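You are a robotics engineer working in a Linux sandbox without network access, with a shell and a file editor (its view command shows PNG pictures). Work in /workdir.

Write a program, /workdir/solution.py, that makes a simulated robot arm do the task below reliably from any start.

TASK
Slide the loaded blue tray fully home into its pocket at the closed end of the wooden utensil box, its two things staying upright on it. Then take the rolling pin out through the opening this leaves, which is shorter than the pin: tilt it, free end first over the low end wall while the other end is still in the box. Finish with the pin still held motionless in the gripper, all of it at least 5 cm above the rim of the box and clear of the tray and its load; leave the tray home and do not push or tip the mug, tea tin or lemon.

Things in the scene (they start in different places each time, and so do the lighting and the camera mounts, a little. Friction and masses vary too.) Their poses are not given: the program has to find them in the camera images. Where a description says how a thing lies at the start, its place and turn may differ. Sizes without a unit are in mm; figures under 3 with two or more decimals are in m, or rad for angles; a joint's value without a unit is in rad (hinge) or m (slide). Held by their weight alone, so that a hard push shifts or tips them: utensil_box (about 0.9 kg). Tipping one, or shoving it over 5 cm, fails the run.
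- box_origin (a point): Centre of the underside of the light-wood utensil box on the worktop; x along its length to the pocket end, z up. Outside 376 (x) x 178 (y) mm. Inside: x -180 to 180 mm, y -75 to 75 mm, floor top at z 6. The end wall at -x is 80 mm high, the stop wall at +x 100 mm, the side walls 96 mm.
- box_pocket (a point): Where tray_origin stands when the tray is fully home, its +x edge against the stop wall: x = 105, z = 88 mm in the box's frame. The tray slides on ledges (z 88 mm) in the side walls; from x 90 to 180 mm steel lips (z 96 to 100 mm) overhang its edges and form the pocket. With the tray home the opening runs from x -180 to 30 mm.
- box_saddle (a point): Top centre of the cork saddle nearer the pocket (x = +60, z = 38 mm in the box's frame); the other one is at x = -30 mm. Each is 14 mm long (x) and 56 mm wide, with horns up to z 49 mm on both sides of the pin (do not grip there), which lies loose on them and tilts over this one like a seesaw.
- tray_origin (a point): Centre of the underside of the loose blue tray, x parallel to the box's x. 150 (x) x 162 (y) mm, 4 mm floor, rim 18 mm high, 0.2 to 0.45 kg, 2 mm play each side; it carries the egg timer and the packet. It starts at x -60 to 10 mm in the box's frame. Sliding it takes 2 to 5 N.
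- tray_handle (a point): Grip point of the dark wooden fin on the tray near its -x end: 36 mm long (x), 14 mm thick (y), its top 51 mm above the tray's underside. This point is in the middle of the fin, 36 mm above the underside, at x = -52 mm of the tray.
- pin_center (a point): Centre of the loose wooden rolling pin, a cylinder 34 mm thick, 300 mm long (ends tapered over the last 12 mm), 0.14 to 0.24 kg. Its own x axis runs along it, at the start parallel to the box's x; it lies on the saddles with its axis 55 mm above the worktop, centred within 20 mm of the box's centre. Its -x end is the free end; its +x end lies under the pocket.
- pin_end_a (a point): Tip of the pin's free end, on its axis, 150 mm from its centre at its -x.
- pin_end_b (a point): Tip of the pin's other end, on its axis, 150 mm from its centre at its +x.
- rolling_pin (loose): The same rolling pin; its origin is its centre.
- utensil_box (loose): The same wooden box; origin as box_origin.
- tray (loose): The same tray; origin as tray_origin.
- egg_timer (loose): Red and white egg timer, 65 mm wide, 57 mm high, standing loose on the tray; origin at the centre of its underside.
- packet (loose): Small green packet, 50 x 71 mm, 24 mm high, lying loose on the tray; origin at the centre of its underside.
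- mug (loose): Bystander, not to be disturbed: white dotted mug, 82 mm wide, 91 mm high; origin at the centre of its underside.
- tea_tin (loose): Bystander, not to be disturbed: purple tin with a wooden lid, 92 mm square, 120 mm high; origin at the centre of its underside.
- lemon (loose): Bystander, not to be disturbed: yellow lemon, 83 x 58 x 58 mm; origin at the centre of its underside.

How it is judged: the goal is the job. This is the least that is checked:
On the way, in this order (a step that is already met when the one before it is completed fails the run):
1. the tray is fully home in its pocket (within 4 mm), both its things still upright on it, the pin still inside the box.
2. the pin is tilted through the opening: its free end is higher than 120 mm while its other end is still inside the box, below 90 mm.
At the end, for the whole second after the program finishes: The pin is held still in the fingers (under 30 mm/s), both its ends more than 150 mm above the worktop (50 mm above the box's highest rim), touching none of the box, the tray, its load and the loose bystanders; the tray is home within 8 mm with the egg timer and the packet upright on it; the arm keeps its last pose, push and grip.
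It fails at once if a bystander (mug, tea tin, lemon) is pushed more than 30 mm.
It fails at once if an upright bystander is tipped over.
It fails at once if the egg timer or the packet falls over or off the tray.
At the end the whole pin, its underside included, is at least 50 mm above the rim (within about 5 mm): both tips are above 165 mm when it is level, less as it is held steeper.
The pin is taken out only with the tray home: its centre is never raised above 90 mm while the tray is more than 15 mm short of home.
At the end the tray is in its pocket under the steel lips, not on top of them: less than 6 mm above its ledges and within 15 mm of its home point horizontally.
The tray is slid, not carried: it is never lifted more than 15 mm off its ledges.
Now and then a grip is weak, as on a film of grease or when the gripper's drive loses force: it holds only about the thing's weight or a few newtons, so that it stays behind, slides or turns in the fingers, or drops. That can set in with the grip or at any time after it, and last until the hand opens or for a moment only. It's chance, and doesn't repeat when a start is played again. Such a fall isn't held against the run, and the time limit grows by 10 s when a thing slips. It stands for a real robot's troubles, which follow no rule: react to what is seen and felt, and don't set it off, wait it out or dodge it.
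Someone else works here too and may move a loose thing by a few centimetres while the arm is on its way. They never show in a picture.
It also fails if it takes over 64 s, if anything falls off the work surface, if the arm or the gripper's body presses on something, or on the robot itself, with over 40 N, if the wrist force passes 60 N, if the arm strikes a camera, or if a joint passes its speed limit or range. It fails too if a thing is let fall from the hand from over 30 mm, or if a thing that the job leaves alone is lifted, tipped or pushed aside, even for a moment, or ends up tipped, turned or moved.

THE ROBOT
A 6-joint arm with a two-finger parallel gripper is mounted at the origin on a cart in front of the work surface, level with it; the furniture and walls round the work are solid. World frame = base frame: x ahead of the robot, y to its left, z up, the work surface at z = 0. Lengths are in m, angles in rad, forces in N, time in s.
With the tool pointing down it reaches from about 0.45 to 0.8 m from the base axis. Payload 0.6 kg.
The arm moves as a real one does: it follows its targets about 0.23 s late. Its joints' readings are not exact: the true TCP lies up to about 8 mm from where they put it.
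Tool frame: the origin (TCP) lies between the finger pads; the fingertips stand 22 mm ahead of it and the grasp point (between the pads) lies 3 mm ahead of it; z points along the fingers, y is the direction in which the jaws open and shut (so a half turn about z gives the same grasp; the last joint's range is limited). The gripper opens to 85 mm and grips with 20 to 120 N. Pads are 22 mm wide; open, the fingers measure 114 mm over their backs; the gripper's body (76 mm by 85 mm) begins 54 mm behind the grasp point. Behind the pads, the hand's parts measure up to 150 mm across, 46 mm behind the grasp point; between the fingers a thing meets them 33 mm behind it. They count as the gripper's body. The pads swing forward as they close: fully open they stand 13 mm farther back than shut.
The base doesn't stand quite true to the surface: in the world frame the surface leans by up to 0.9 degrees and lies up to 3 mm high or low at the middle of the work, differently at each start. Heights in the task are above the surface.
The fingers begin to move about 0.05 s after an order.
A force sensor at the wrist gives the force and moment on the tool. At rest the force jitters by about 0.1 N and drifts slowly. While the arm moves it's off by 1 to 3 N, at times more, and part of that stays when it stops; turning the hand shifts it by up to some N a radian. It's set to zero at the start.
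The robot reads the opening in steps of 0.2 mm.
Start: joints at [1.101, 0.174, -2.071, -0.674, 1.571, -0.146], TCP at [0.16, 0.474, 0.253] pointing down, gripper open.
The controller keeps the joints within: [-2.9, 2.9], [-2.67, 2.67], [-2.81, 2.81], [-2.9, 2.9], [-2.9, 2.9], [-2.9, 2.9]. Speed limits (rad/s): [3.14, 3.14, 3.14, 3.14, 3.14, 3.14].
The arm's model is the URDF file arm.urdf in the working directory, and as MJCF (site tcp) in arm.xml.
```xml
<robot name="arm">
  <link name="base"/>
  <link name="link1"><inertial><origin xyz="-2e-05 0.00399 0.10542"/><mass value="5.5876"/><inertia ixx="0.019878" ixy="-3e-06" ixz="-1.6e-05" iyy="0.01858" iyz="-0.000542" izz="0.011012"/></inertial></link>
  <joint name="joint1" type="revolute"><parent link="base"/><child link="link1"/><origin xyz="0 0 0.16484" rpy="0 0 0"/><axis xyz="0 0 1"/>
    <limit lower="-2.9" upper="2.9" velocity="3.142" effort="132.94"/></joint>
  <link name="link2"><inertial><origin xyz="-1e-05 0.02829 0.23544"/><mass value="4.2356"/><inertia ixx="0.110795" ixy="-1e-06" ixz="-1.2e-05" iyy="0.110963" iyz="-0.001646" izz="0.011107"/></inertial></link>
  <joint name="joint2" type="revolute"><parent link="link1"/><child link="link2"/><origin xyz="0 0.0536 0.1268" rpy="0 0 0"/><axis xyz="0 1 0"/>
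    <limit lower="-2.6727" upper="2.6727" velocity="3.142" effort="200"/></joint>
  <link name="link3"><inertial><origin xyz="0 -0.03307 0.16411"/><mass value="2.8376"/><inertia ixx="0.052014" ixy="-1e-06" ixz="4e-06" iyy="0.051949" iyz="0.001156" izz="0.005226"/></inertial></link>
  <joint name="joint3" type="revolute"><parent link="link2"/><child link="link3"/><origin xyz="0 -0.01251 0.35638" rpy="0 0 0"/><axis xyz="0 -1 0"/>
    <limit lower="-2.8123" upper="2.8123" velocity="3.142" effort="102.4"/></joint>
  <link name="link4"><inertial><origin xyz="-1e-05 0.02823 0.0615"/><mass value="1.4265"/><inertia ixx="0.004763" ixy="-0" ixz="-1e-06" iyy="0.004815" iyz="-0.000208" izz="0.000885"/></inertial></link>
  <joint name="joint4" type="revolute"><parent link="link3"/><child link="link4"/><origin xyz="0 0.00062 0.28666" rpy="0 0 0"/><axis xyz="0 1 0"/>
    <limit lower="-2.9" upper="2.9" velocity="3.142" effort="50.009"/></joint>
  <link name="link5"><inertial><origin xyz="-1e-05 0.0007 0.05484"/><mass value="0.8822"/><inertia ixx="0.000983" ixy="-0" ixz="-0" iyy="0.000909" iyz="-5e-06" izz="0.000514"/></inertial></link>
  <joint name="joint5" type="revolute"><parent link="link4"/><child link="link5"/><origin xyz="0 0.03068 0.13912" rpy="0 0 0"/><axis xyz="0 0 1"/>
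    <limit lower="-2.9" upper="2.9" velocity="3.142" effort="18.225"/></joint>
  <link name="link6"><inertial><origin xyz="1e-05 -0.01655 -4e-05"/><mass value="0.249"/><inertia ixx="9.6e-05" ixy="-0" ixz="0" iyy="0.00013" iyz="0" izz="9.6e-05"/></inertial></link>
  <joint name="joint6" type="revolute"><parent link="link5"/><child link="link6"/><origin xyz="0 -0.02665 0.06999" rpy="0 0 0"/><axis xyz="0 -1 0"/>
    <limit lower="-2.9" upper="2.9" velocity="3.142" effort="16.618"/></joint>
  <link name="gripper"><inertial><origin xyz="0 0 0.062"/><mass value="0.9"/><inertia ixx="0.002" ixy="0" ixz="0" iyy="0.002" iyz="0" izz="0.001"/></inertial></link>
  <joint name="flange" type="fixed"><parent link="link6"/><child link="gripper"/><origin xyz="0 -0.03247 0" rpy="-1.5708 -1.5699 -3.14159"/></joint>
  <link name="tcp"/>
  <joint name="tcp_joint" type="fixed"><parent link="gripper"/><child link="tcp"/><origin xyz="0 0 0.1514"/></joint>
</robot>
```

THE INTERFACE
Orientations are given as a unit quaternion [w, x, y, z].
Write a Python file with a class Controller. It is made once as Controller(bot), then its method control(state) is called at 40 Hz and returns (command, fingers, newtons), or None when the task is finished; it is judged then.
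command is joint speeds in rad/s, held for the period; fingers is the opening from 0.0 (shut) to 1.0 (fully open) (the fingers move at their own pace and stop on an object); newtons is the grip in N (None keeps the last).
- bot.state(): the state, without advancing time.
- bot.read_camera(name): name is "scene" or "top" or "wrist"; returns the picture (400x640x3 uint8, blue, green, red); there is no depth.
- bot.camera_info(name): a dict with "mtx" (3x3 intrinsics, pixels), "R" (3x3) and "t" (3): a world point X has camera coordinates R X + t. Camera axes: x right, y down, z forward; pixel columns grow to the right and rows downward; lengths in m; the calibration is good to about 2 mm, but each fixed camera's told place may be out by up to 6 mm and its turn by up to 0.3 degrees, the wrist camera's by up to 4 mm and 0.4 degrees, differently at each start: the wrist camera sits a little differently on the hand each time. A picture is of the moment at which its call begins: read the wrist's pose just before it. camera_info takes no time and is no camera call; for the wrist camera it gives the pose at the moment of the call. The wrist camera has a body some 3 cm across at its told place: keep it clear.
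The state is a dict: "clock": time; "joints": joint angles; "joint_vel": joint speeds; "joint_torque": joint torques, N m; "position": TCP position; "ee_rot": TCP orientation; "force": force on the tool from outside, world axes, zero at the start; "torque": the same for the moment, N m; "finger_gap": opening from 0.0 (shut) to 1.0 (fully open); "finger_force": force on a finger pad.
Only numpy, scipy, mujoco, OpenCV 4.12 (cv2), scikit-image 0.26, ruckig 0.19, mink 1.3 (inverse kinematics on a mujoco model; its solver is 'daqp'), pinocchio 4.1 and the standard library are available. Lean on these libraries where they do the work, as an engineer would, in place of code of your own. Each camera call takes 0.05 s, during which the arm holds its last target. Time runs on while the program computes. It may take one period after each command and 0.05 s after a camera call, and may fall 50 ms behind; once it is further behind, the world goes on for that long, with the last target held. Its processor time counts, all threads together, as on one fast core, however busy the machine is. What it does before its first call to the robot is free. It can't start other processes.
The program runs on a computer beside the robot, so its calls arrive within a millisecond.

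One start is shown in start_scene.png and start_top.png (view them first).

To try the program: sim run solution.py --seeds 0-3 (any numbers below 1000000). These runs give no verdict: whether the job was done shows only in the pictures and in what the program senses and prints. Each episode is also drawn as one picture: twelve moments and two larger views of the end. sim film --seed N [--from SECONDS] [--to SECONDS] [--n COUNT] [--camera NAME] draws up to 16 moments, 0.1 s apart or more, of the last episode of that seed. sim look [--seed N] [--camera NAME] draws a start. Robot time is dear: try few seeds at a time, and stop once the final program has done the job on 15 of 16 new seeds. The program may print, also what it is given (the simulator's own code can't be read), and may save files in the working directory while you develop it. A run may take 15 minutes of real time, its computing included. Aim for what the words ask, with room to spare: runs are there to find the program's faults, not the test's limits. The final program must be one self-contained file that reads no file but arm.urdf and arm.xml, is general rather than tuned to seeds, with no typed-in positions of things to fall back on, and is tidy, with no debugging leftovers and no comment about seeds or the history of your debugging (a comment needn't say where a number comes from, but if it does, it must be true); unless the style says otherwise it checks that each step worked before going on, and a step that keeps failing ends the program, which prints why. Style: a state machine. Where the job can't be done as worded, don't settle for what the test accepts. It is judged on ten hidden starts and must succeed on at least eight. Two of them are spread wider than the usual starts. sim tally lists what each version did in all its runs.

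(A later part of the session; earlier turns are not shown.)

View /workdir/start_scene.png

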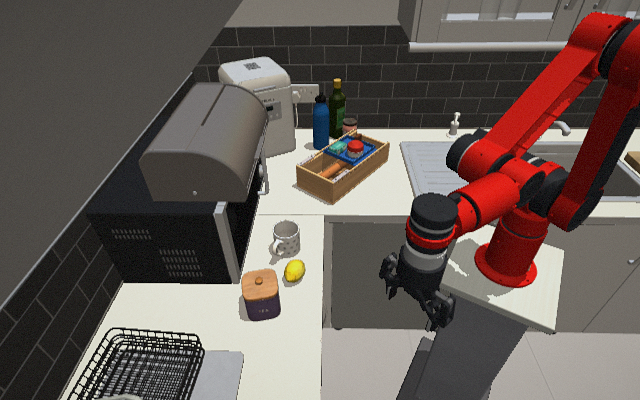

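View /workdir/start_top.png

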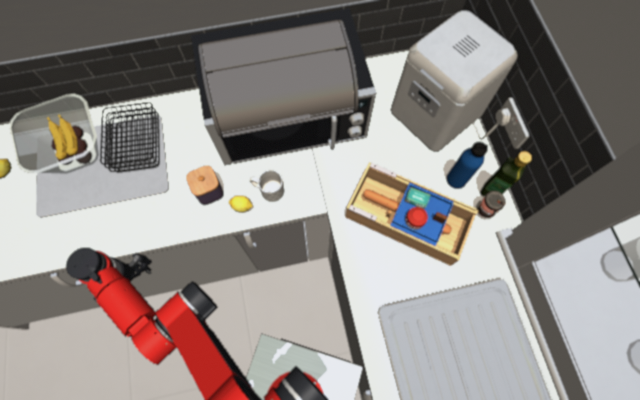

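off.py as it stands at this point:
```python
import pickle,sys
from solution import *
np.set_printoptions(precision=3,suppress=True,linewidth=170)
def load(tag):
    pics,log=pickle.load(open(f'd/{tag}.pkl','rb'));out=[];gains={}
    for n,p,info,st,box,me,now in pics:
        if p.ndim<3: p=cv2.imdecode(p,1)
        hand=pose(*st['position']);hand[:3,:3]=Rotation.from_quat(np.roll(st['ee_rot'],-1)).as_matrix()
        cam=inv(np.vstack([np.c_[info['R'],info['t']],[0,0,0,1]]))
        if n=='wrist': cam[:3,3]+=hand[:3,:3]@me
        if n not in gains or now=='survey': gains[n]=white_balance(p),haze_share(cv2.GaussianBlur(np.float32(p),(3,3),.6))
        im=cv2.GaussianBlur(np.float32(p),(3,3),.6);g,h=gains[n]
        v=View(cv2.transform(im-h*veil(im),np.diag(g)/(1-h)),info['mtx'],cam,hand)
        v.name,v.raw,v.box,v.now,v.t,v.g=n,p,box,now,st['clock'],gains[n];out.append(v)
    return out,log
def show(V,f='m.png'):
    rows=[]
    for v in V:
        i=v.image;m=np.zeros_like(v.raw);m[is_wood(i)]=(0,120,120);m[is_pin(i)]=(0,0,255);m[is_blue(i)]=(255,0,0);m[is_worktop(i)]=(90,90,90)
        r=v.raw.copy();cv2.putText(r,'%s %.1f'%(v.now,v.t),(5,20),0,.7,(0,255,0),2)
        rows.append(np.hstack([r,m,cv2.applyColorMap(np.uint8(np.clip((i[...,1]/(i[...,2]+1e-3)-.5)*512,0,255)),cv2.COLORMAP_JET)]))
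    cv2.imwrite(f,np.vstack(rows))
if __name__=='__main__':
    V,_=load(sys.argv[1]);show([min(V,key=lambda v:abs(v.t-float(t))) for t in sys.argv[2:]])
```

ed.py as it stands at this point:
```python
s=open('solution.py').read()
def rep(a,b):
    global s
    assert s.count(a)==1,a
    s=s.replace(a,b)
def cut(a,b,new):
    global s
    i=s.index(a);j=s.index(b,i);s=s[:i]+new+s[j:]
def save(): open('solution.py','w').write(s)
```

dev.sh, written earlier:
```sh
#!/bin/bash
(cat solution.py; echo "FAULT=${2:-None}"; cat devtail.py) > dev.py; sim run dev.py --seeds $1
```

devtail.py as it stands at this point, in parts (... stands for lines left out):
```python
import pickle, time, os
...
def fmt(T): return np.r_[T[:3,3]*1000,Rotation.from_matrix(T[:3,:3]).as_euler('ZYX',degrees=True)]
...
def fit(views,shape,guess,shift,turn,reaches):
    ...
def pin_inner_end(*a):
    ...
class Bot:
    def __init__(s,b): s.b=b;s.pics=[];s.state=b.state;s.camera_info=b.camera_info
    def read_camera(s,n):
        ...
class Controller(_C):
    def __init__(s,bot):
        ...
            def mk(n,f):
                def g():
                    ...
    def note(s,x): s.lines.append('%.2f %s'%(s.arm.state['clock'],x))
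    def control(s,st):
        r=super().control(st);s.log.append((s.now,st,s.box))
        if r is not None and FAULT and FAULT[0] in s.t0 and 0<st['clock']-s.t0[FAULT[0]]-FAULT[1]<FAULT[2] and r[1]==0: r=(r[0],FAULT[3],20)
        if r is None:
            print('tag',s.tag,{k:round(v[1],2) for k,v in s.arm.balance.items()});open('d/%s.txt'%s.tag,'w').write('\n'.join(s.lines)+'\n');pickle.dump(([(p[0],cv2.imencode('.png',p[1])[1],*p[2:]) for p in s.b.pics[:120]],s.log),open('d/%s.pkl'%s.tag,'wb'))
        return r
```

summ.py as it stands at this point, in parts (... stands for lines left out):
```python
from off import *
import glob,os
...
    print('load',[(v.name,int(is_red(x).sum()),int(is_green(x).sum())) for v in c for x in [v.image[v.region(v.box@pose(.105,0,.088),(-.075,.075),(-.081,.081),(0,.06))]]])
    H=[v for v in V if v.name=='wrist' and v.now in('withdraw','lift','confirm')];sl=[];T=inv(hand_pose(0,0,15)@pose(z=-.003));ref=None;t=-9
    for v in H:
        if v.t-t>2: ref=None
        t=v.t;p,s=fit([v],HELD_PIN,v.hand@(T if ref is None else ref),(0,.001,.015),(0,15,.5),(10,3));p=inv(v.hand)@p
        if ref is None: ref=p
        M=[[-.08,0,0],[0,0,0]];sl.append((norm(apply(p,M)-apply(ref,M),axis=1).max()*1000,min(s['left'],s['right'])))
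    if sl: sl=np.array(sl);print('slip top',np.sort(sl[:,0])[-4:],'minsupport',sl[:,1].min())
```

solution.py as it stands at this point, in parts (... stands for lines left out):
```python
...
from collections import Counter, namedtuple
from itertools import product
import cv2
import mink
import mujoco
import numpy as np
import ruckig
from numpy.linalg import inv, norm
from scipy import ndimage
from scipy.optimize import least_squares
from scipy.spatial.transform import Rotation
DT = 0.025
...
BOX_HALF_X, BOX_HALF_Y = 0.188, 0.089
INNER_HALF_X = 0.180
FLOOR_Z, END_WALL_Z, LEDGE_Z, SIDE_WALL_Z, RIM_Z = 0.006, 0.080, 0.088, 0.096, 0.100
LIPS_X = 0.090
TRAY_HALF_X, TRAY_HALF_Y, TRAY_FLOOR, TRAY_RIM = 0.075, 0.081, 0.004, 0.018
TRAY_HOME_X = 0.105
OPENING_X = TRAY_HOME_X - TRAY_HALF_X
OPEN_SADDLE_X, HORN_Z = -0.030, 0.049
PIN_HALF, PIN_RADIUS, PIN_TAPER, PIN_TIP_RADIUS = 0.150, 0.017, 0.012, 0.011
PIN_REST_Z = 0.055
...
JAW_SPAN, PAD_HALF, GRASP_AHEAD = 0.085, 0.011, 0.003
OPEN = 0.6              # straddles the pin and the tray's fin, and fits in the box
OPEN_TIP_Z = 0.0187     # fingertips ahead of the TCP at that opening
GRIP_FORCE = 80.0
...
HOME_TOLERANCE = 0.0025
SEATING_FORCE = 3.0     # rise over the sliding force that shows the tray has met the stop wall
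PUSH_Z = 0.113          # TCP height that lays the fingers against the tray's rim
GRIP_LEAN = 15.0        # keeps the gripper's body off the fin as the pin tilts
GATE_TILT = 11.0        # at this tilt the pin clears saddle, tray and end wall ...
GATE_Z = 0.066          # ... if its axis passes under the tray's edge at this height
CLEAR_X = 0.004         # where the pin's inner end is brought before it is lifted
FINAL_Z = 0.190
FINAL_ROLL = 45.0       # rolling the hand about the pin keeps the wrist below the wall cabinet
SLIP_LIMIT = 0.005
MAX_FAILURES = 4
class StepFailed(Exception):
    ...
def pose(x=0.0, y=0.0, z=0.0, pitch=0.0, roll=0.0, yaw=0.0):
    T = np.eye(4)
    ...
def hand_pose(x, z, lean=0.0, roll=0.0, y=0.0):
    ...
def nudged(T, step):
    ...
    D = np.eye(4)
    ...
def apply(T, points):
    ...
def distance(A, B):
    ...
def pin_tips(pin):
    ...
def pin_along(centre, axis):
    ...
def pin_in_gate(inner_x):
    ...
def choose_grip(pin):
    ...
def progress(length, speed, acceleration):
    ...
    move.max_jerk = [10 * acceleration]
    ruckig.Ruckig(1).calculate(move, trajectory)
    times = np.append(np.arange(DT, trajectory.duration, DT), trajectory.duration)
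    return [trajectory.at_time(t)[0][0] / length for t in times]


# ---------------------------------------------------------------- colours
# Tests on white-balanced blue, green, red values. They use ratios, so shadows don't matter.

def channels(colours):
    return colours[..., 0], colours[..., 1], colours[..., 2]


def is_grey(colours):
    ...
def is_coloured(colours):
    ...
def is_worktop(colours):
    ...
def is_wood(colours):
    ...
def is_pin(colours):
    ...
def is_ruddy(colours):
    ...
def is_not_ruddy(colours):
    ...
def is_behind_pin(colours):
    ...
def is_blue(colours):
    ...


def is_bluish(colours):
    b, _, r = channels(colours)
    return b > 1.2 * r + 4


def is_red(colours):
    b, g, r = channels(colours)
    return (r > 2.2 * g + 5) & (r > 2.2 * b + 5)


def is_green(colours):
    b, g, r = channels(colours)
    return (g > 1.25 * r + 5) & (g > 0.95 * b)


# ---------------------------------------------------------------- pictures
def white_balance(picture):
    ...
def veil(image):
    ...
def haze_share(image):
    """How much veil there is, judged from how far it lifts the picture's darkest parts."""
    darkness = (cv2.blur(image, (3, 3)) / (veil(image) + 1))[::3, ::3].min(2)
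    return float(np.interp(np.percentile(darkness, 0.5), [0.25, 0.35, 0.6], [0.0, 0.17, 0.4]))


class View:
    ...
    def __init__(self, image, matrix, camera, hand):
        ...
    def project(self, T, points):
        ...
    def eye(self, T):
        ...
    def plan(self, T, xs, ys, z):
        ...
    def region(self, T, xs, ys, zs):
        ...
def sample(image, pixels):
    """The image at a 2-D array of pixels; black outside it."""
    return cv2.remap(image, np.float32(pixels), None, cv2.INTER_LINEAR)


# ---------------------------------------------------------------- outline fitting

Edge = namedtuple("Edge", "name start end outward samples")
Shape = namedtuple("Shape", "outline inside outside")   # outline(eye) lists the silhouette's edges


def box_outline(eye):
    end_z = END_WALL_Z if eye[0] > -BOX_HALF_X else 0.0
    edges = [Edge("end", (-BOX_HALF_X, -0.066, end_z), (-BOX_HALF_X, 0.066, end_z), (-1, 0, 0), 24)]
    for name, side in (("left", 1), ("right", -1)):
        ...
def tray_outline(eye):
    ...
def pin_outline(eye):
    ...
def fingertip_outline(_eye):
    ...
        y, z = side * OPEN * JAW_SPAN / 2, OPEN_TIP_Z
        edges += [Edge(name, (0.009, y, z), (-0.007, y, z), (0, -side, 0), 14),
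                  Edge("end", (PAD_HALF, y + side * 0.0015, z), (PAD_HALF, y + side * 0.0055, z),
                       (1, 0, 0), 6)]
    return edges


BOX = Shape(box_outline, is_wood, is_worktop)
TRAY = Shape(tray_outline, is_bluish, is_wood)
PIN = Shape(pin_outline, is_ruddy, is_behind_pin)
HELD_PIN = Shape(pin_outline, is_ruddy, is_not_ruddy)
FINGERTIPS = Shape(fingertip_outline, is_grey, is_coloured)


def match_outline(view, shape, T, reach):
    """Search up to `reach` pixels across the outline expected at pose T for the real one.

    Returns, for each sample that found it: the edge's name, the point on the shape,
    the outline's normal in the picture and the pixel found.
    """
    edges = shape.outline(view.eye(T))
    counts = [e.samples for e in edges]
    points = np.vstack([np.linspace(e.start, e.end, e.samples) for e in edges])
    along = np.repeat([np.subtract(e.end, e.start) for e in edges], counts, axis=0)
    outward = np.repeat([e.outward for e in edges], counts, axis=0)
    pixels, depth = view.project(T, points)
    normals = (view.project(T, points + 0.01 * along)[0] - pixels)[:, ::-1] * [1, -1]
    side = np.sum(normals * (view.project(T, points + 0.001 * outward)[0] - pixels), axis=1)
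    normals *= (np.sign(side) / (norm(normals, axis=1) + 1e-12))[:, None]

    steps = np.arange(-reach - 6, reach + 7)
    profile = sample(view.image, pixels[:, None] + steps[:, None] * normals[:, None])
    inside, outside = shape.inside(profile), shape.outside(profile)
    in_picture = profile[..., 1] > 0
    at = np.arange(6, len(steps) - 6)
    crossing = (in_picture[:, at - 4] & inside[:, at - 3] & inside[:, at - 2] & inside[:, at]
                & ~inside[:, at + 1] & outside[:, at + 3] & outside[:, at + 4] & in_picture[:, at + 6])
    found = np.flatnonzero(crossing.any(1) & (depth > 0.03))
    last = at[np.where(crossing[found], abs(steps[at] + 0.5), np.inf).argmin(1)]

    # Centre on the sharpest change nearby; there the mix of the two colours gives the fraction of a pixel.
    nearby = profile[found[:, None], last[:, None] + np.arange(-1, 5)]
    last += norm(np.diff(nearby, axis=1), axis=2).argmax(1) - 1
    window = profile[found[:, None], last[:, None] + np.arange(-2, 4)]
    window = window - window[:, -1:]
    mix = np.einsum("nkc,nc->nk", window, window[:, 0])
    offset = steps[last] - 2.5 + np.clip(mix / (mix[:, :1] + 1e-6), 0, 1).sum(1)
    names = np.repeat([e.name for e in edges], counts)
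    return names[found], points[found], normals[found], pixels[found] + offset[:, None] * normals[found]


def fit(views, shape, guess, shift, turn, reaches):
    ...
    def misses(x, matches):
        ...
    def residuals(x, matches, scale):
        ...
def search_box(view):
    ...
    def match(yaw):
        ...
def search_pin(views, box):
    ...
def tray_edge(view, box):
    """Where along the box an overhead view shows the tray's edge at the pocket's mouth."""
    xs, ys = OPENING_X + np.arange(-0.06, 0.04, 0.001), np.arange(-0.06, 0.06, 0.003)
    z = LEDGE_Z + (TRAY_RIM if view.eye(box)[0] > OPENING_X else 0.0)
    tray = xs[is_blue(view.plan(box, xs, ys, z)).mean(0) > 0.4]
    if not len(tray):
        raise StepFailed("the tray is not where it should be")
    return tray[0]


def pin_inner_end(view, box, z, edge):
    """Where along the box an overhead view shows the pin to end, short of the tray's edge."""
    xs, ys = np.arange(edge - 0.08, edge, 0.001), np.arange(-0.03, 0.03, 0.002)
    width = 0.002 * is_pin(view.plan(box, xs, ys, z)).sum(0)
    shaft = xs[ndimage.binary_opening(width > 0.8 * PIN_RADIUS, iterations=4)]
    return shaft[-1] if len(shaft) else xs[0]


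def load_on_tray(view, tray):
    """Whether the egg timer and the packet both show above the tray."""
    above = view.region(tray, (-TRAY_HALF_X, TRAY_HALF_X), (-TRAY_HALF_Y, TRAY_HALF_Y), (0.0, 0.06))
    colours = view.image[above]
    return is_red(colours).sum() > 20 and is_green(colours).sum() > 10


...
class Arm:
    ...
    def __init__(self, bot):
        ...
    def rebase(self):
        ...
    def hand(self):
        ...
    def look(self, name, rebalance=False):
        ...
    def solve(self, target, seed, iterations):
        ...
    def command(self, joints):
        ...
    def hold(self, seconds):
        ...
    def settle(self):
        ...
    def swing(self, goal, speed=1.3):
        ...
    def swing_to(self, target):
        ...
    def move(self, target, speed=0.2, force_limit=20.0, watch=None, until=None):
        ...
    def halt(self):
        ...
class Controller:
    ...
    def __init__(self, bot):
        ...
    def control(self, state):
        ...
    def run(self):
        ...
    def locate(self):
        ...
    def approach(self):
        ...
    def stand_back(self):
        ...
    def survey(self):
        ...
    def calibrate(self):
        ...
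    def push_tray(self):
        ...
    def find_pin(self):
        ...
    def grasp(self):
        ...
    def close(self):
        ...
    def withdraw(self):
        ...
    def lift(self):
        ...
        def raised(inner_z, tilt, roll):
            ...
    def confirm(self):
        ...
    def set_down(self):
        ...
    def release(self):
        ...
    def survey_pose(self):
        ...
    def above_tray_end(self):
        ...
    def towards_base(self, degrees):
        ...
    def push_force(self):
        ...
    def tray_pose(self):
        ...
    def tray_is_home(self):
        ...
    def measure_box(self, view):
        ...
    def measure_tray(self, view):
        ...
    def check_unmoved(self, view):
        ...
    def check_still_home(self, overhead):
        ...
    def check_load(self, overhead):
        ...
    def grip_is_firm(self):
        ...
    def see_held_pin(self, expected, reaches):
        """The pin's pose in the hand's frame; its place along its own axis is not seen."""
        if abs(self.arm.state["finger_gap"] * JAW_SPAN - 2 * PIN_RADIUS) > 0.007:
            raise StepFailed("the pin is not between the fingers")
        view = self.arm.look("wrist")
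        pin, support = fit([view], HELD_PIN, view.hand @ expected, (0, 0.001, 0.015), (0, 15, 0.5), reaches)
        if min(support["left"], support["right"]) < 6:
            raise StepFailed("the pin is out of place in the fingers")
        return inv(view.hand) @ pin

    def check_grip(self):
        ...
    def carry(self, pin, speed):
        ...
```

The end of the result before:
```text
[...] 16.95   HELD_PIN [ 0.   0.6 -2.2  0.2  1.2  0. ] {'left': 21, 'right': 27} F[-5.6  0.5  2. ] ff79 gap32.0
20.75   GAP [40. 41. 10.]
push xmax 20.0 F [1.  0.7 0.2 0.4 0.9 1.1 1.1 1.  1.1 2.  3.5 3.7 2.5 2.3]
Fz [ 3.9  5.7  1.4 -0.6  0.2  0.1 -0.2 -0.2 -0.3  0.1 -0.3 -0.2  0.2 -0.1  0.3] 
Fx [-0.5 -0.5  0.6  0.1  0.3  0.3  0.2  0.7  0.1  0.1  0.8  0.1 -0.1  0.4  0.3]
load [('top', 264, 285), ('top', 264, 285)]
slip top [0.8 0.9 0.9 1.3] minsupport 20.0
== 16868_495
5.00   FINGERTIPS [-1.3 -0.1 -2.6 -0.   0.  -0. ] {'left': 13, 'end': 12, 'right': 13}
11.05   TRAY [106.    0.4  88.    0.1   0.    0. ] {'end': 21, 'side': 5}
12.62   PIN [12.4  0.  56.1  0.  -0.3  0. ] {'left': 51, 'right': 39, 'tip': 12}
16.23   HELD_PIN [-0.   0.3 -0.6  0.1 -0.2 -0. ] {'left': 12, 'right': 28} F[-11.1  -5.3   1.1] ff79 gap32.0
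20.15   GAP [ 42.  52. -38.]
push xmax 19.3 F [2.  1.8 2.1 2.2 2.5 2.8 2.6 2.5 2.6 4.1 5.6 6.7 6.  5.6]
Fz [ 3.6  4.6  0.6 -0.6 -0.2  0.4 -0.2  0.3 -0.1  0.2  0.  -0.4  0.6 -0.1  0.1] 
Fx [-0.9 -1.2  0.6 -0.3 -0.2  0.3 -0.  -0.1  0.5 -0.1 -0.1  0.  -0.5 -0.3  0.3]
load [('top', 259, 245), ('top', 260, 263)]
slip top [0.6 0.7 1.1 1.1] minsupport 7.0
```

```bash
cd /workdir; sed -i "s/^        if r is None:/        if st['clock']>STOP: r=None\n        if r is None:/" devtail.py; sed -i 's/echo "FAULT=${2:-None}"/echo "FAULT=${2:-None};STOP=${3:-62}"/' dev.sh; ./dev.sh 14 None 10.6; T=$(basename $(ls -t d/*.txt|head -1) .txt); cat d/$T.txt; python3 - <<E
from off import *
A,_=load('$T');B,_=load('16868_495')
n=lambda V,t:min(V,key=lambda v:abs(v.t-t))
L=[n(A,10.1),n(B,12.6),n(B,20.15),n(B,22.5)]
print([v.g for v in L]);show(L)
v=L[0];print(v.raw[150,205:230].T)
E
```

View /workdir/m.png

```text
seed 14: ran (11.92 s)
  peaks (forces smoothed over 0.04 s; joint_speed as a share of its limit): {'wrist_N': 4.3, 'joint_speed': 0.41}
  printed:
    10.1 s: push_tray failed: the box's outline is unclear
    10.5 s: survey failed: the box's outline is unclear
    tag 16976_1088 {'top': 0.0, 'wrist': 0.0}
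seed 14 drawn, picture: /workdir/pics/film_18_14.png
1 run
0.00 locate
0.10 approach
2.88 survey
3.75   BOX [ 633.1 -147.5    0.    79.5    0.     0. ] {'end': 5, 'right': 1}
3.75   BOX [ 632.6 -149.6   -4.5   79.5    0.3   -0. ] {'end': 8, 'left': 27, 'right': 33}
3.75   TRAY [-25.8   0.4  88.   -0.    0.    0. ] {'end': 28, 'side': 7}
3.75 calibrate
4.97   FINGERTIPS [-3.2  0.7 -1.6 -0.   0.  -0. ] {'left': 13, 'end': 12, 'right': 13}
4.97 push_tray
5.03   BOX [ 633.6 -148.    -6.1   79.5    0.3   -0. ] {'end': 22, 'left': 13, 'right': 16}
5.03   TRAY [-26.5   0.3  88.   -0.    0.   -0. ] {'end': 11, 'side': 2}
10.07   BOX [ 633.6 -149.2   -6.1   79.3    0.3   -0. ] {'end': 9, 'left': 26, 'right': 34}
10.07   BOX [ 633.4 -149.2   -6.    79.4    0.3    0. ] {'end': 4, 'left': 24, 'right': 33}
10.07 survey
10.47   BOX [ 633.6 -149.5   -6.1   79.3    0.3   -0. ] {'end': 6, 'left': 25, 'right': 34}
10.47   BOX [ 633.3 -149.7   -6.    79.4    0.2    0. ] {'end': 6, 'left': 25, 'right': 32}
10.47 stand_back
[(array([1.057, 1.   , 0.97 ], dtype=float32), 0.0), (array([1.051, 1.   , 0.986], dtype=float32), 0.07592853903770448), (array([1.038, 1.   , 0.978], dtype=float32), 0.0), (array([1.051, 1.   , 0.986], dtype=float32), 0.07592853903770448)]
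[[182 182 182 182 181 182 183 164 123 107 111 111 110 111 108  94  71  66  74  92 103 104 103 104 107]
 [193 193 192 193 192 193 194 178 151 153 157 158 157 159 155 131  95  86  99 128 147 149 148 150 152]
 [200 200 200 199 199 200 200 186 173 190 195 195 195 197 193 162 113 102 119 159 183 184 184 186 189]]
```

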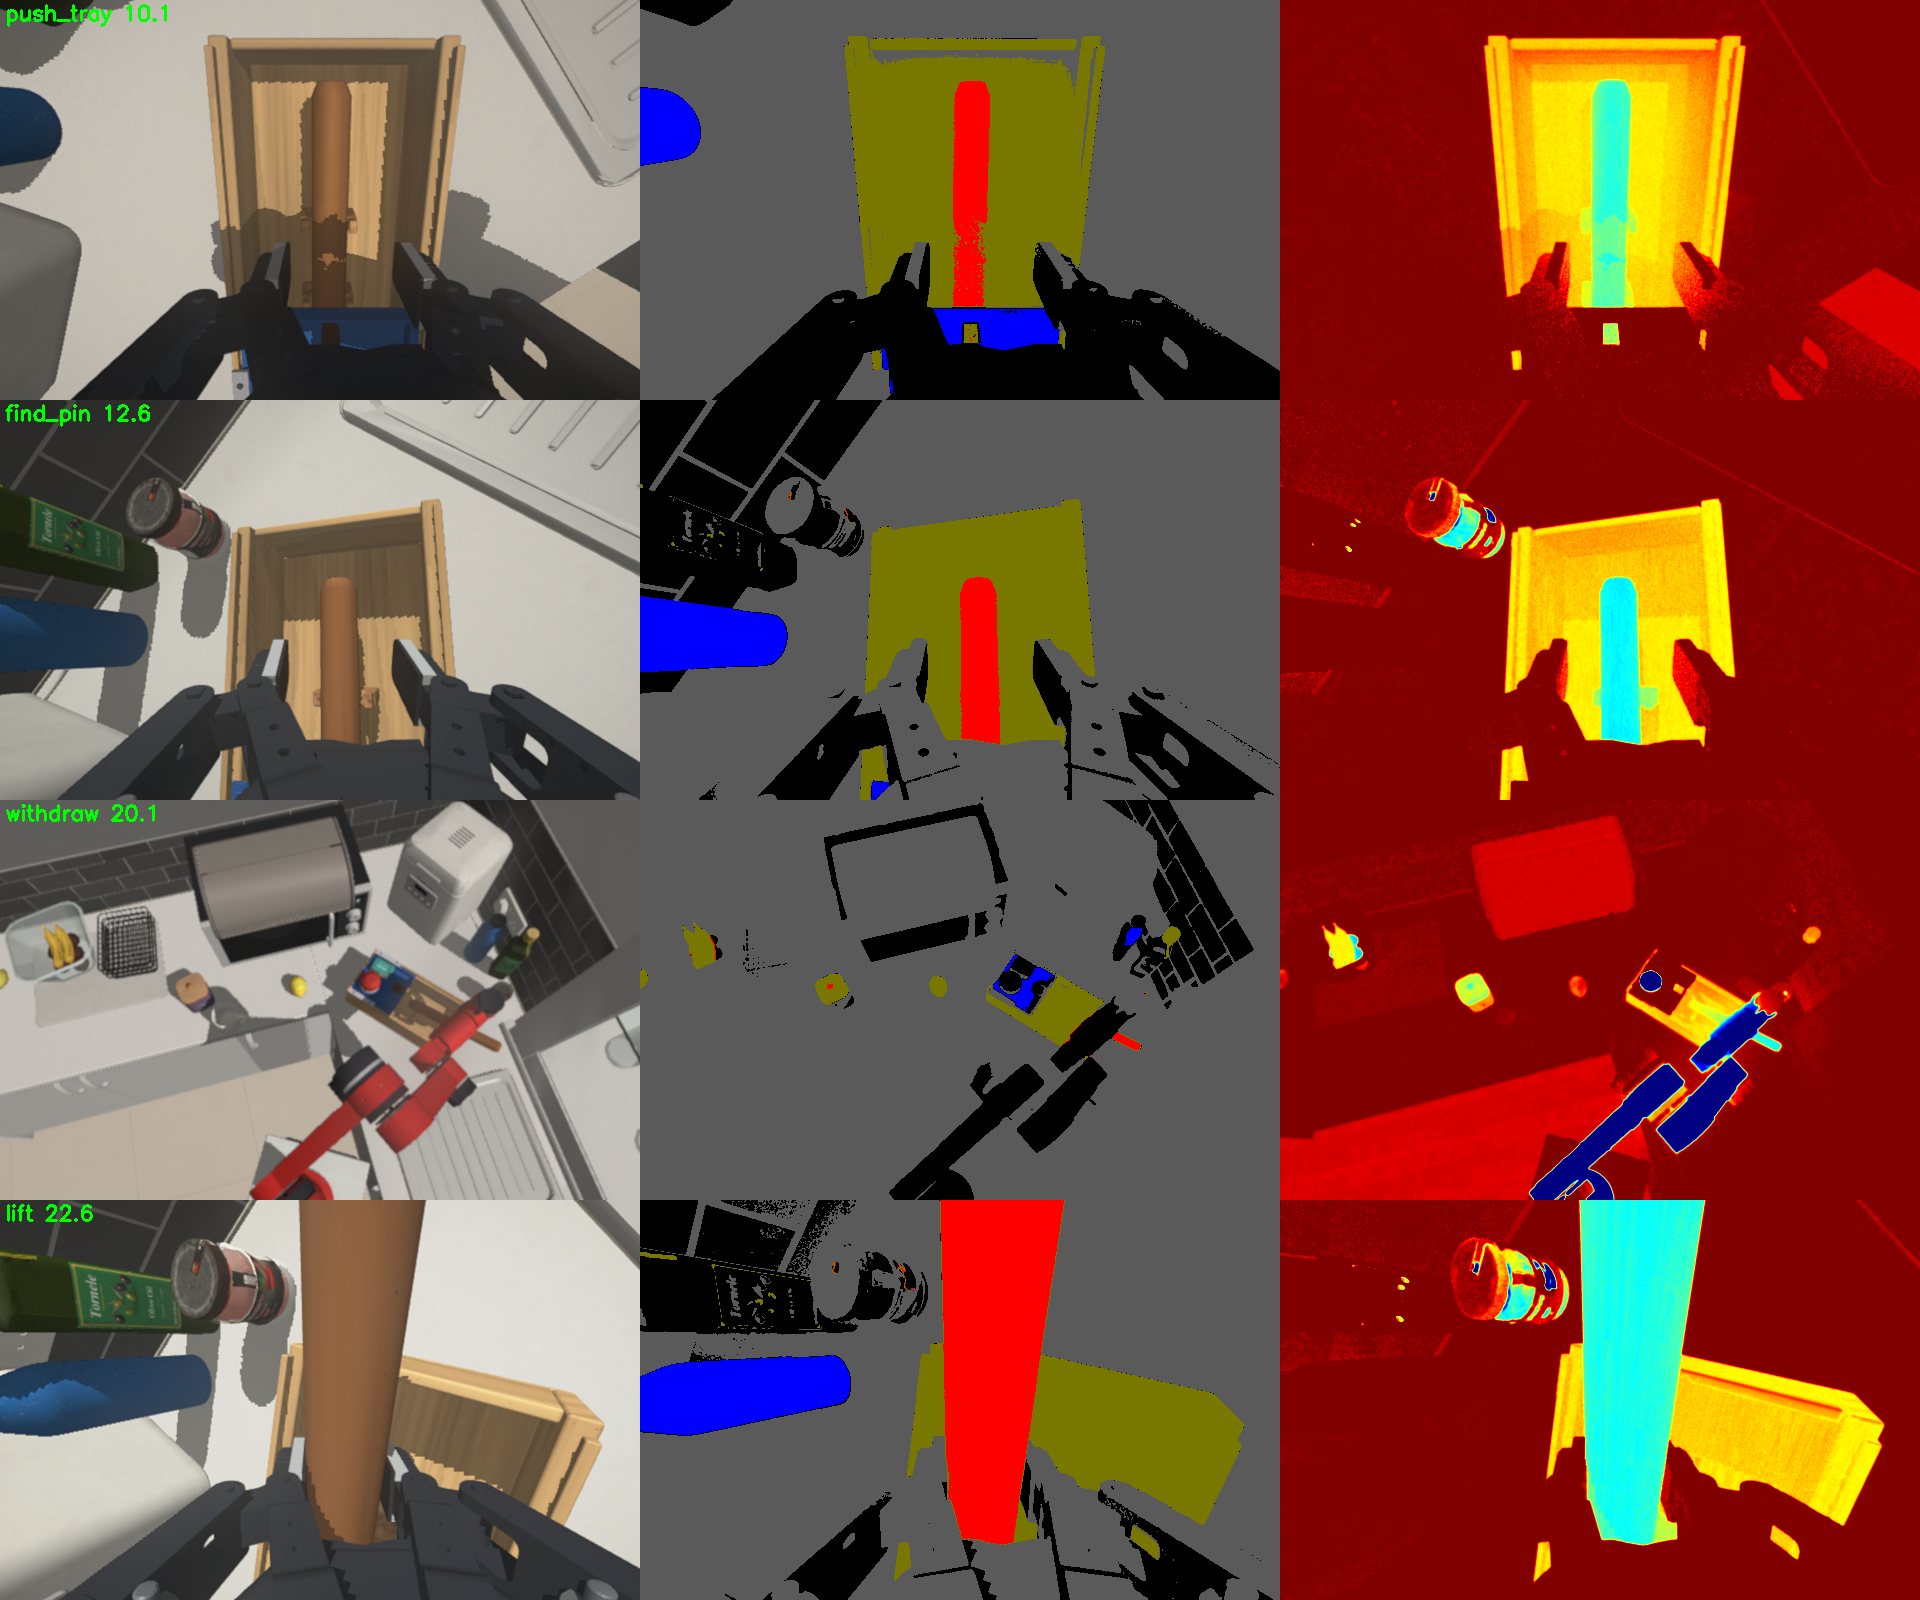

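```bash
cd /workdir; cat > t7.py <<'E'
from off import *
import glob
T=[]
for f in ['14527751','15616287','15989442','16445_3192','16445_3939','16868_495','16976_1088']:
    V,_=load(f)
    w=[v for v in V if v.now=='push_tray'][-1];t=([v for v in V if v.name=='top' and v.now=='withdraw']+[V[0]])[0]
    def hue(i): return (i[...,2]-i[...,1])/np.maximum(i[...,2]-i[...,0],1)
    def cm(v): 
        c=cv2.applyColorMap(np.uint8(np.clip((hue(v.image)-.3)/.45*255,0,255)),cv2.COLORMAP_JET);c[v.image[...,0]>.86*v.image[...,2]]=0;return c
    p=hue(w.plan(w.box,np.arange(-.12,.02,.002),np.arange(-.012,.013,.002),.06));b=hue(w.plan(w.box,np.arange(-.17,-.04,.002),np.r_[-.07:-.03:.002,.03:.07:.002],.06))
    print(f,w.g,np.percentile(p,[2,50,98]),np.percentile(b,[2,50,90,98]))
    T.append(np.hstack([cm(w)[20:340,190:480],cv2.resize(cm(t)[130:290,330:505],None,fx=2,fy=2,interpolation=0)]))
T+=[T[0]*0]*2
cv2.imwrite('m.png',np.vstack([np.hstack(T[i:i+3]) for i in(0,3,6)]))
E
python3 t7.py
```

View /workdir/m.png

```text
14527751 (array([1.049, 1.   , 0.981], dtype=float32), 0.0) [0.52  0.53  0.541] [0.405 0.444 0.454 0.463]
15616287 (array([1.027, 1.   , 1.013], dtype=float32), 0.0) [0.547 0.557 0.568] [0.122 0.349 0.464 0.478]
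15989442 (array([1.095, 1.   , 0.97 ], dtype=float32), 0.0) [0.533 0.545 0.559] [0.315 0.451 0.47  0.479]
16445_3192 (array([1.005, 1.   , 1.005], dtype=float32), 0.17849701213836675) [0.548 0.563 0.575] [0.118 0.43  0.455 0.467]
16445_3939 (array([1.034, 1.   , 1.005], dtype=float32), 0.0) [0.533 0.569 0.581] [0.268 0.443 0.455 0.47 ]
16868_495 (array([1.051, 1.   , 0.986], dtype=float32), 0.07592853903770448) [0.564 0.578 0.592] [0.422 0.438 0.453 0.463]
16976_1088 (array([1.057, 1.   , 0.97 ], dtype=float32), 0.0) [0.522 0.54  0.557] [0.424 0.436 0.448 0.457]
```

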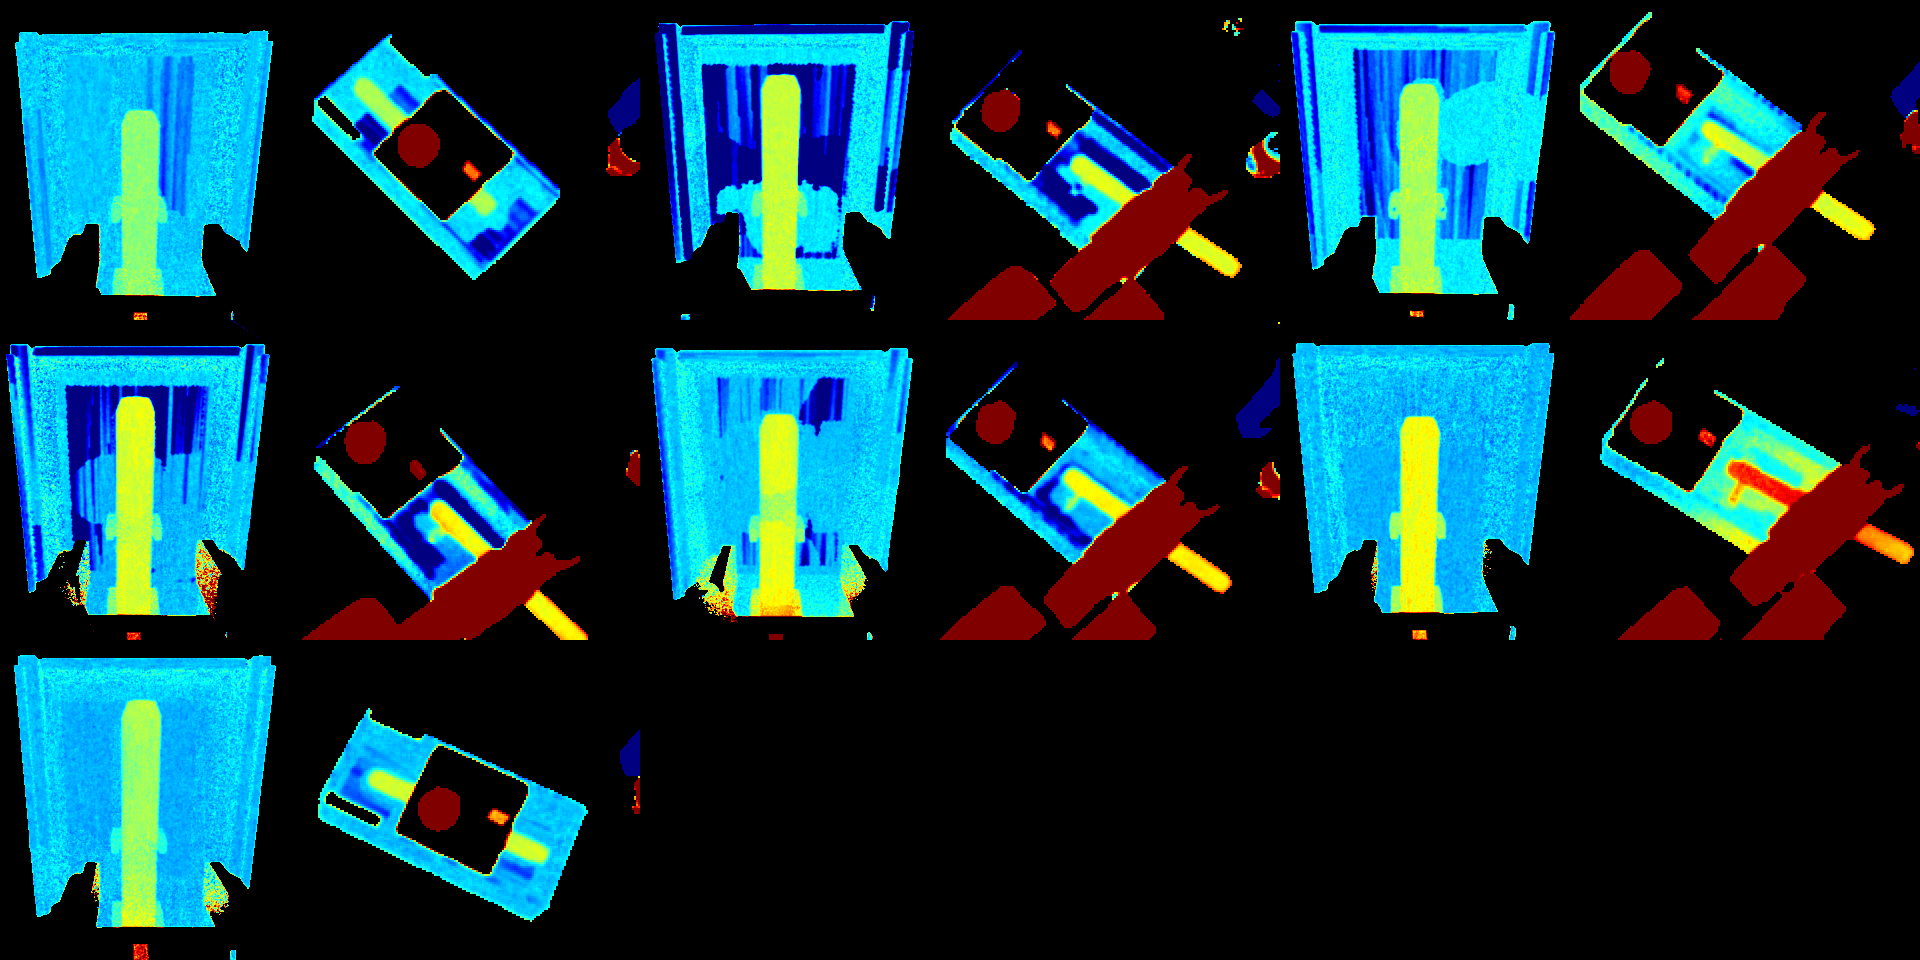

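```bash
cd /workdir; python3 - <<'E'
from ed import *
cut("# Tests on white-balanced","def is_red(",'''# Tests on white-balanced blue, green, red values. They rest on hue and on contrast,
# which shadows and a hazy lens change little.

def channels(colours):
    return colours[..., 0], colours[..., 1], colours[..., 2]


def chroma(colours):
    b, g, r = channels(colours)
    return np.maximum(np.maximum(b, g), r) - np.minimum(np.minimum(b, g), r)


def redness(colours):
    """The hue of a warm colour, from 0 (yellow) to 1 (red)."""
    b, g, r = channels(colours)
    return np.clip((r - g) / np.maximum(r - b, 1), 0, 1)


def is_worktop(colours):
    return (chroma(colours) < 0.15 * colours[..., 1] + 4) & (colours[..., 1] > 50)


def is_wood(colours):
    b, g, r = channels(colours)
    return (b < 0.84 * r - 4) & (g < 1.05 * r) & (redness(colours) < 0.72)


def is_pin(colours):
    return is_wood(colours) & (redness(colours) > 0.495) & (chroma(colours) > 18)


def is_blue(colours):
    b, g, r = channels(colours)
    return (b > 1.12 * g) & (b > 1.3 * r + 5)


''')
cut("def is_red(","def is_green",'''def is_red(colours):
    b, g, r = channels(colours)
    return (r > 1.6 * g + 5) & (r > 1.6 * b + 5) & (redness(colours) > 0.8)


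''')
rep("    return (g > 1.25 * r + 5) & (g > 0.95 * b)\n",'''    return (g > 1.2 * r + 5) & (g > 0.95 * b)


def is_box_edge(inner, outer):
    return is_wood(inner) & is_worktop(outer) & (chroma(inner) > chroma(outer) + 8)


def is_tray_edge(inner, outer):
    return (inner[..., 0] > 1.15 * inner[..., 2] + 4) & is_wood(outer)


def is_held_pin_edge(inner, outer):
    return is_pin(inner) & (~is_wood(outer) | (redness(outer) < redness(inner) - 0.05))


def is_pin_edge(inner, outer):
    """Against the box or the worktop only: the tray and the fingers hide the pin."""
    return is_held_pin_edge(inner, outer) & (is_worktop(outer) | is_wood(outer) & ~is_pin(outer))


def is_finger_edge(inner, outer):
    return (chroma(inner) < 0.2 * inner[..., 1] + 15) & (chroma(outer) > 1.5 * chroma(inner) + 8)
''')
rep('Shape = namedtuple("Shape", "outline inside outside") ','Shape = namedtuple("Shape", "outline is_edge") ')
cut("BOX = Shape","\n\ndef match_outline",'''BOX = Shape(box_outline, is_box_edge)
TRAY = Shape(tray_outline, is_tray_edge)
PIN = Shape(pin_outline, is_pin_edge)
HELD_PIN = Shape(pin_outline, is_held_pin_edge)
FINGERTIPS = Shape(fingertip_outline, is_finger_edge)
''')
cut("    steps = np.arange(-reach - 6","    window = profile",'''    steps = np.arange(-reach - 4, reach + 5)
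    profile = sample(view.image, pixels[:, None] + steps[:, None] * normals[:, None])
    change = norm(np.diff(profile, axis=1), axis=2)
    sharpest = (change == ndimage.maximum_filter1d(change, 5, axis=1)) & (change > 3)
    in_picture = ndimage.minimum_filter1d(profile[..., 1], 9, axis=1) > 0
    at = np.arange(4, len(steps) - 4)
    inner = (profile[:, at - 3] + profile[:, at - 2]) / 2
    outer = (profile[:, at + 3] + profile[:, at + 4]) / 2
    crossing = sharpest[:, at] & in_picture[:, at] & shape.is_edge(inner, outer)
    found = np.flatnonzero(crossing.any(1) & (depth > 0.03))
    last = at[np.where(crossing[found], abs(steps[at] + 0.5), np.inf).argmin(1)]

    # The mix of the two colours around the crossing places it to a fraction of a pixel.
''')
rep("[0.25, 0.35, 0.6], [0.0, 0.17, 0.4]","[0.18, 0.6], [0.0, 0.4]")
cut("    tray = xs[is_blue(view.plan(box, xs, ys, z))","def load_on_tray",'''    b, _, r = channels(view.plan(box, xs, ys, z))
    tray = xs[np.median(b - r, axis=0) > 3]
    if not len(tray):
        raise StepFailed("the tray is not where it should be")
    return tray[0]


def pin_inner_end(view, box, z, edge):
    """Where along the box an overhead view shows the pin, a stripe redder than the box, to end."""
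    xs, ys = np.arange(edge - 0.06, edge, 0.001), np.arange(-0.06, 0.06, 0.002)
    hue = cv2.blur(redness(view.plan(box, xs, ys, z)), (5, 7))
    stripes = hue[16:-16] - (hue[:-32] + hue[32:]) / 2
    stripe = stripes[stripes[:, :15].mean(1).argmax()]
    beyond = xs[stripe < 0.45 * stripe[:15].mean()]
    return beyond[0] if len(beyond) else edge


''')
rep('''        if min(support["left"], support["right"]) < 6:
            raise StepFailed("the pin is out''','''        if support["left"] + support["right"] < 15:
            raise StepFailed("the pin is out''')
save()
E
cat > reg.py <<'E'
import off
from off import *
import glob,os
np.set_printoptions(precision=1)
H=float(sys.argv[1]);_l=pickle.load;rng=np.random.default_rng(0)
def deg(p):
    if p.ndim<3:p=cv2.imdecode(p,1)
    if not H: return p
    f=np.float32(p);return np.uint8(np.clip(((1-H)*f+H*veil(f))*.75+rng.normal(0,2,f.shape),0,255))
def l(f):
    P,L=_l(f);return [(p[0],deg(p[1]),*p[2:]) for p in P],L
off.pickle.load=l
for f in sorted(glob.glob('d/[0-9]*.pkl'),key=os.path.getmtime)[-int(sys.argv[2]):]:
    V,_=load(f[2:-4]);print('==',f,'haze',[round(v.g[1],2) for v in V[:2]]);c=Controller.__new__(Controller)
    try:
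        c.box=b0=search_box(V[0]);c.measure_box(V[1]);c.measure_tray(V[1]);s=fit([V[1]],BOX,c.box,(.001,)*3,(0,0,0),(3,))[1];t=fit([V[1]],TRAY,c.tray_pose(),(.002,.002,0),(0,0,1),(3,))[1]
        print(' box',(inv(c.box)@b0)[:3,3]*1000,dict(s),'tray %.1f'%(c.tray_x*1000),dict(t))
        for v in V:
            if v.now=='calibrate':
                T,s=fit([v],FINGERTIPS,v.hand,(.005,)*3,(0,0,0),(18,6,3));print(' fing',(inv(v.hand)@T)[:3,3]*1000,dict(s))
        W=[v for v in V if v.name=='wrist']
        for a,b in zip(W,W[1:]):
            if b.now=='find_pin' and '14527751' not in f:
                c.box=a.box;c.measure_box(a);c.measure_tray(a);c.check_unmoved(b)
                seen,_=fit([b],BOX,c.box,(.003,.003,.001),(0,0,.3),(8,3));b=View(b.image,b.matrix,c.box@inv(seen)@b.camera,b.hand)
                p=search_pin([a,b],c.box);print(' tray %.1f'%(c.tray_x*1000),'pin',pin_tips(inv(c.box)@p).ravel()*1000,dict(fit([a,b],PIN,p,(.001,)*3,(0,0,0),(3,))[1]))
        for v in V:
            if v.name=='top' and v.now!='locate':
                e=tray_edge(v,v.box);print(' ',v.now,round(e*1000),round(pin_inner_end(v,v.box,GATE_Z,e)*1000) if v.now=='withdraw' else load_on_tray(v,v.box@pose(.105,0,.088)),end='')
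        sl=[];T=inv(hand_pose(0,0,15)@pose(z=-.003));ref=None;t=-9
        for v in W:
            if v.now not in('withdraw','lift','confirm'): continue
            if v.t-t>2: ref=None
            t=v.t;p,s=fit([v],HELD_PIN,v.hand@(T if ref is None else ref),(0,.001,.015),(0,15,.5),(10,3));p=inv(v.hand)@p
            if ref is None: ref=p
            M=[[-.08,0,0],[0,0,0]];sl.append((norm(apply(p,M)-apply(ref,M),axis=1).max()*1000,min(s['left'],s['right'])))
        if sl: sl=np.array(sl);print('\n slip top',np.sort(sl[:,0])[-4:],'minsupport',sl[:,1].min())
    except StepFailed as e: print(' FAILED',e)
E
python3 reg.py 0 20; echo HAZE; python3 reg.py .2 20
```

```text
== d/14527751.pkl haze [0.0, 0.0]
 box [ 3.5  0.4 10.2] {'end': 22, 'left': 27, 'right': 34} tray -18.3 {'end': 31, 'side': 16}
 fing [-4.5  0.4 -0.8] {'left': 14, 'end': 12, 'right': 14}
  find_pin 38 True  find_pin 38 True  find_pin 38 True  find_pin 38 True== d/15479402.pkl haze [0.0, 0.0]
 box [ 3.5  6.5 12.9] {'end': 24, 'left': 27, 'right': 34} tray -56.1 {'end': 32, 'side': 16}
 fing [1.3 0.7 0.2] {'left': 14, 'end': 12, 'right': 14}
== d/15616287.pkl haze [0.0, 0.0]
 box [ 3.5  6.5 12.9] {'end': 24, 'left': 27, 'right': 34} tray -56.1 {'end': 32, 'side': 16}
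 fing [1.3 0.7 0.2] {'left': 14, 'end': 12, 'right': 14}
 tray 106.0 pin [-154.1    0.2   54.6  145.9   -0.3   57.8] {'left': 55, 'right': 52, 'tip': 12}
  find_pin 32 True  withdraw 33 8  confirm 33 True
 slip top [0.7 0.7 0.8 0.9] minsupport 17.0
== d/15989468.pkl haze [0.17, 0.18]
 box [ 4.  10.1  9. ] {'end': 24, 'left': 29, 'right': 31} tray -19.8 {'end': 27, 'side': 13}
== d/15989442.pkl haze [0.15, 0.0]
 box [ 4.1 13.7  5.7] {'end': 24, 'left': 28, 'right': 34} tray -44.6 {'end': 32, 'side': 16}
 fing [ 0.8 -0.9 -3.8] {'left': 14, 'end': 12, 'right': 14}
 tray 106.2 pin [-147.     0.2   54.8  152.9    0.3   59.8] {'left': 50, 'right': 45, 'tip': 8}
 tray 106.2 pin [-144.7   -1.4   56.4  155.2   -1.4   58.7] {'left': 49, 'right': 44, 'tip': 8}
 tray 106.2 pin [-147.1   -0.7   56.5  152.9   -1.8   58.3] {'left': 51, 'right': 45, 'tip': 8}
  find_pin 34 True  find_pin 34 True  find_pin 34 True  withdraw 35 12  confirm 35 True  confirm 35 True
 slip top [0.8 1.  5.2 6.5] minsupport 17.0
== d/16445_3939.pkl haze [0.0, 0.0]
 box [-3.5  3.8  0.4] {'end': 24, 'left': 25, 'right': 34} tray -16.1 {'end': 32, 'side': 11}
 fing [-3.8 -0.8 -2.9] {'left': 12, 'end': 12, 'right': 11}
 tray 106.4 pin [-143.4    0.    56.   156.6    0.6   54.5] {'left': 46, 'right': 29, 'tip': 12}
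  find_pin 28 True  withdraw 28 8  confirm 28 True
 slip top [0.8 0.9 1.  1. ] minsupport 12.0
== d/16445_3192.pkl haze [0.17, 0.18]
 box [ 4.  10.1  9. ] {'end': 24, 'left': 28, 'right': 34} tray -19.7 {'end': 27, 'side': 14}
 fing [-1.1 -3.8 -3.4] {'left': 11, 'end': 12, 'right': 11}
 tray 106.4 pin [-154.5    0.7   56.8  145.5   -0.2   54.6] {'left': 52, 'right': 53, 'tip': 6}
  find_pin 38 True  withdraw 39 29  confirm 39 True
 slip top [0.6 0.6 0.9 1.3] minsupport 14.0
== d/16868_495.pkl haze [0.02, 0.11]
 box [-0.8 -3.9  0.9] {'end': 24, 'left': 26, 'right': 34} tray -31.4 {'end': 32, 'side': 14}
 fing [-1.3 -0.1 -2.6] {'left': 14, 'end': 10, 'right': 14}
 tray 106.0 pin [-137.5   -0.    55.6  162.5    0.1   56.2] {'left': 41, 'right': 29, 'tip': 12}
  find_pin 28 True  withdraw 29 2  confirm 27 True
 slip top [1.7 2.2 2.3 2.4] minsupport 11.0
== d/16976_1088.pkl haze [0.0, 0.07]
 box [5.7 3.8 4.5] {'end': 24, 'left': 30, 'right': 35} tray -14.9 {'end': 32, 'side': 16}
 fing [-3.3  0.7 -1.6] {'left': 13, 'end': 11, 'right': 14}
HAZE
== d/14527751.pkl haze [0.1, 0.14]
 box [ 3.5  0.4 10.2] {'end': 22, 'left': 27, 'right': 34} tray -18.3 {'end': 32, 'side': 16}
 fing [-4.5  0.4 -0.8] {'left': 14, 'end': 12, 'right': 14}
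  find_pin 38 True  find_pin 38 True  find_pin 38 True  find_pin 38 True== d/15479402.pkl haze [0.09, 0.1]
 box [ 3.5  6.5 12.9] {'end': 24, 'left': 27, 'right': 34} tray -56.1 {'end': 32, 'side': 16}
 fing [1.3 0.7 0.3] {'left': 14, 'end': 12, 'right': 14}
== d/15616287.pkl haze [0.09, 0.1]
 box [ 3.4  6.5 12.9] {'end': 24, 'left': 27, 'right': 34} tray -56.1 {'end': 32, 'side': 16}
 fing [1.4 0.7 0.2] {'left': 14, 'end': 12, 'right': 14}
 tray 106.1 pin [-154.2    0.2   54.9  145.8   -0.3   57.1] {'left': 53, 'right': 46, 'tip': 11}
  find_pin 32 True  withdraw 34 9  confirm 33 True
 slip top [0.8 0.8 0.8 0.9] minsupport 17.0
== d/15989468.pkl haze [0.28, 0.28]
 box [ 4.1 10.1  9. ] {'end': 24, 'left': 29, 'right': 31} tray -19.8 {'end': 26, 'side': 12}
== d/15989442.pkl haze [0.26, 0.12]
 box [ 4.1 13.7  5.7] {'end': 24, 'left': 27, 'right': 34} tray -44.6 {'end': 32, 'side': 16}
 fing [ 0.8 -0.9 -3.8] {'left': 14, 'end': 12, 'right': 14}
 tray 106.2 pin [-146.9    0.2   54.8  153.     0.4   60. ] {'left': 47, 'right': 38, 'tip': 8}
 tray 106.2 pin [-144.7   -1.3   56.7  155.3   -1.5   57.6] {'left': 47, 'right': 28, 'tip': 8}
 tray 106.3 pin [-147.    -0.7   56.6  153.    -1.9   57.8] {'left': 50, 'right': 32, 'tip': 8}
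  find_pin 35 True  find_pin 35 True  find_pin 35 True  withdraw 35 8  confirm 35 True  confirm 35 True
 slip top [0.8 0.9 5.2 6.5] minsupport 14.0
== d/16445_3939.pkl haze [0.08, 0.1]
 box [-3.5  3.8  0.4] {'end': 24, 'left': 25, 'right': 34} tray -16.1 {'end': 26, 'side': 8}
 fing [-3.8 -0.8 -2.9] {'left': 12, 'end': 12, 'right': 10}
 tray 106.4 pin [-143.4   -0.2   54.9  156.5    1.4   59. ] {'left': 43, 'right': 27, 'tip': 12}
  find_pin 28 True  withdraw 28 9  confirm 28 True
 slip top [1.2 1.2 1.3 1.4] minsupport 14.0
== d/16445_3192.pkl haze [0.28, 0.28]
 box [7.1 5.  8.9] {'end': 24, 'left': 26, 'right': 34} tray -19.7 {'end': 28, 'side': 14}
 fing [-1.1 -3.8 -3.4] {'left': 11, 'end': 12, 'right': 11}
 tray 106.4 pin [-154.5    0.6   56.5  145.5   -0.    55.7] {'left': 54, 'right': 46, 'tip': 6}
  find_pin 38 True  withdraw 39 31  confirm 39 True
 slip top [1.3 1.3 1.4 1.7] minsupport 16.0
== d/16868_495.pkl haze [0.15, 0.23]
 box [-0.8 -3.9  1. ] {'end': 24, 'left': 26, 'right': 34} tray -31.4 {'end': 32, 'side': 14}
 fing [-1.4 -0.1 -2.6] {'left': 13, 'end': 10, 'right': 13}
 tray 105.9 pin [-137.6   -0.    55.3  162.4    0.1   56.5] {'left': 39, 'right': 30, 'tip': 11}
  find_pin 29 True  withdraw 29 -31  confirm 27 True
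 slip top [2.1 2.2 2.5 2.8] minsupport 11.0
== d/16976_1088.pkl haze [0.13, 0.19]
 box [5.7 3.7 4.5] {'end': 24, 'left': 30, 'right': 35} tray -14.9 {'end': 29, 'side': 10}
 fing [-3.2  0.7 -1.6] {'left': 13, 'end': 10, 'right': 13}
```

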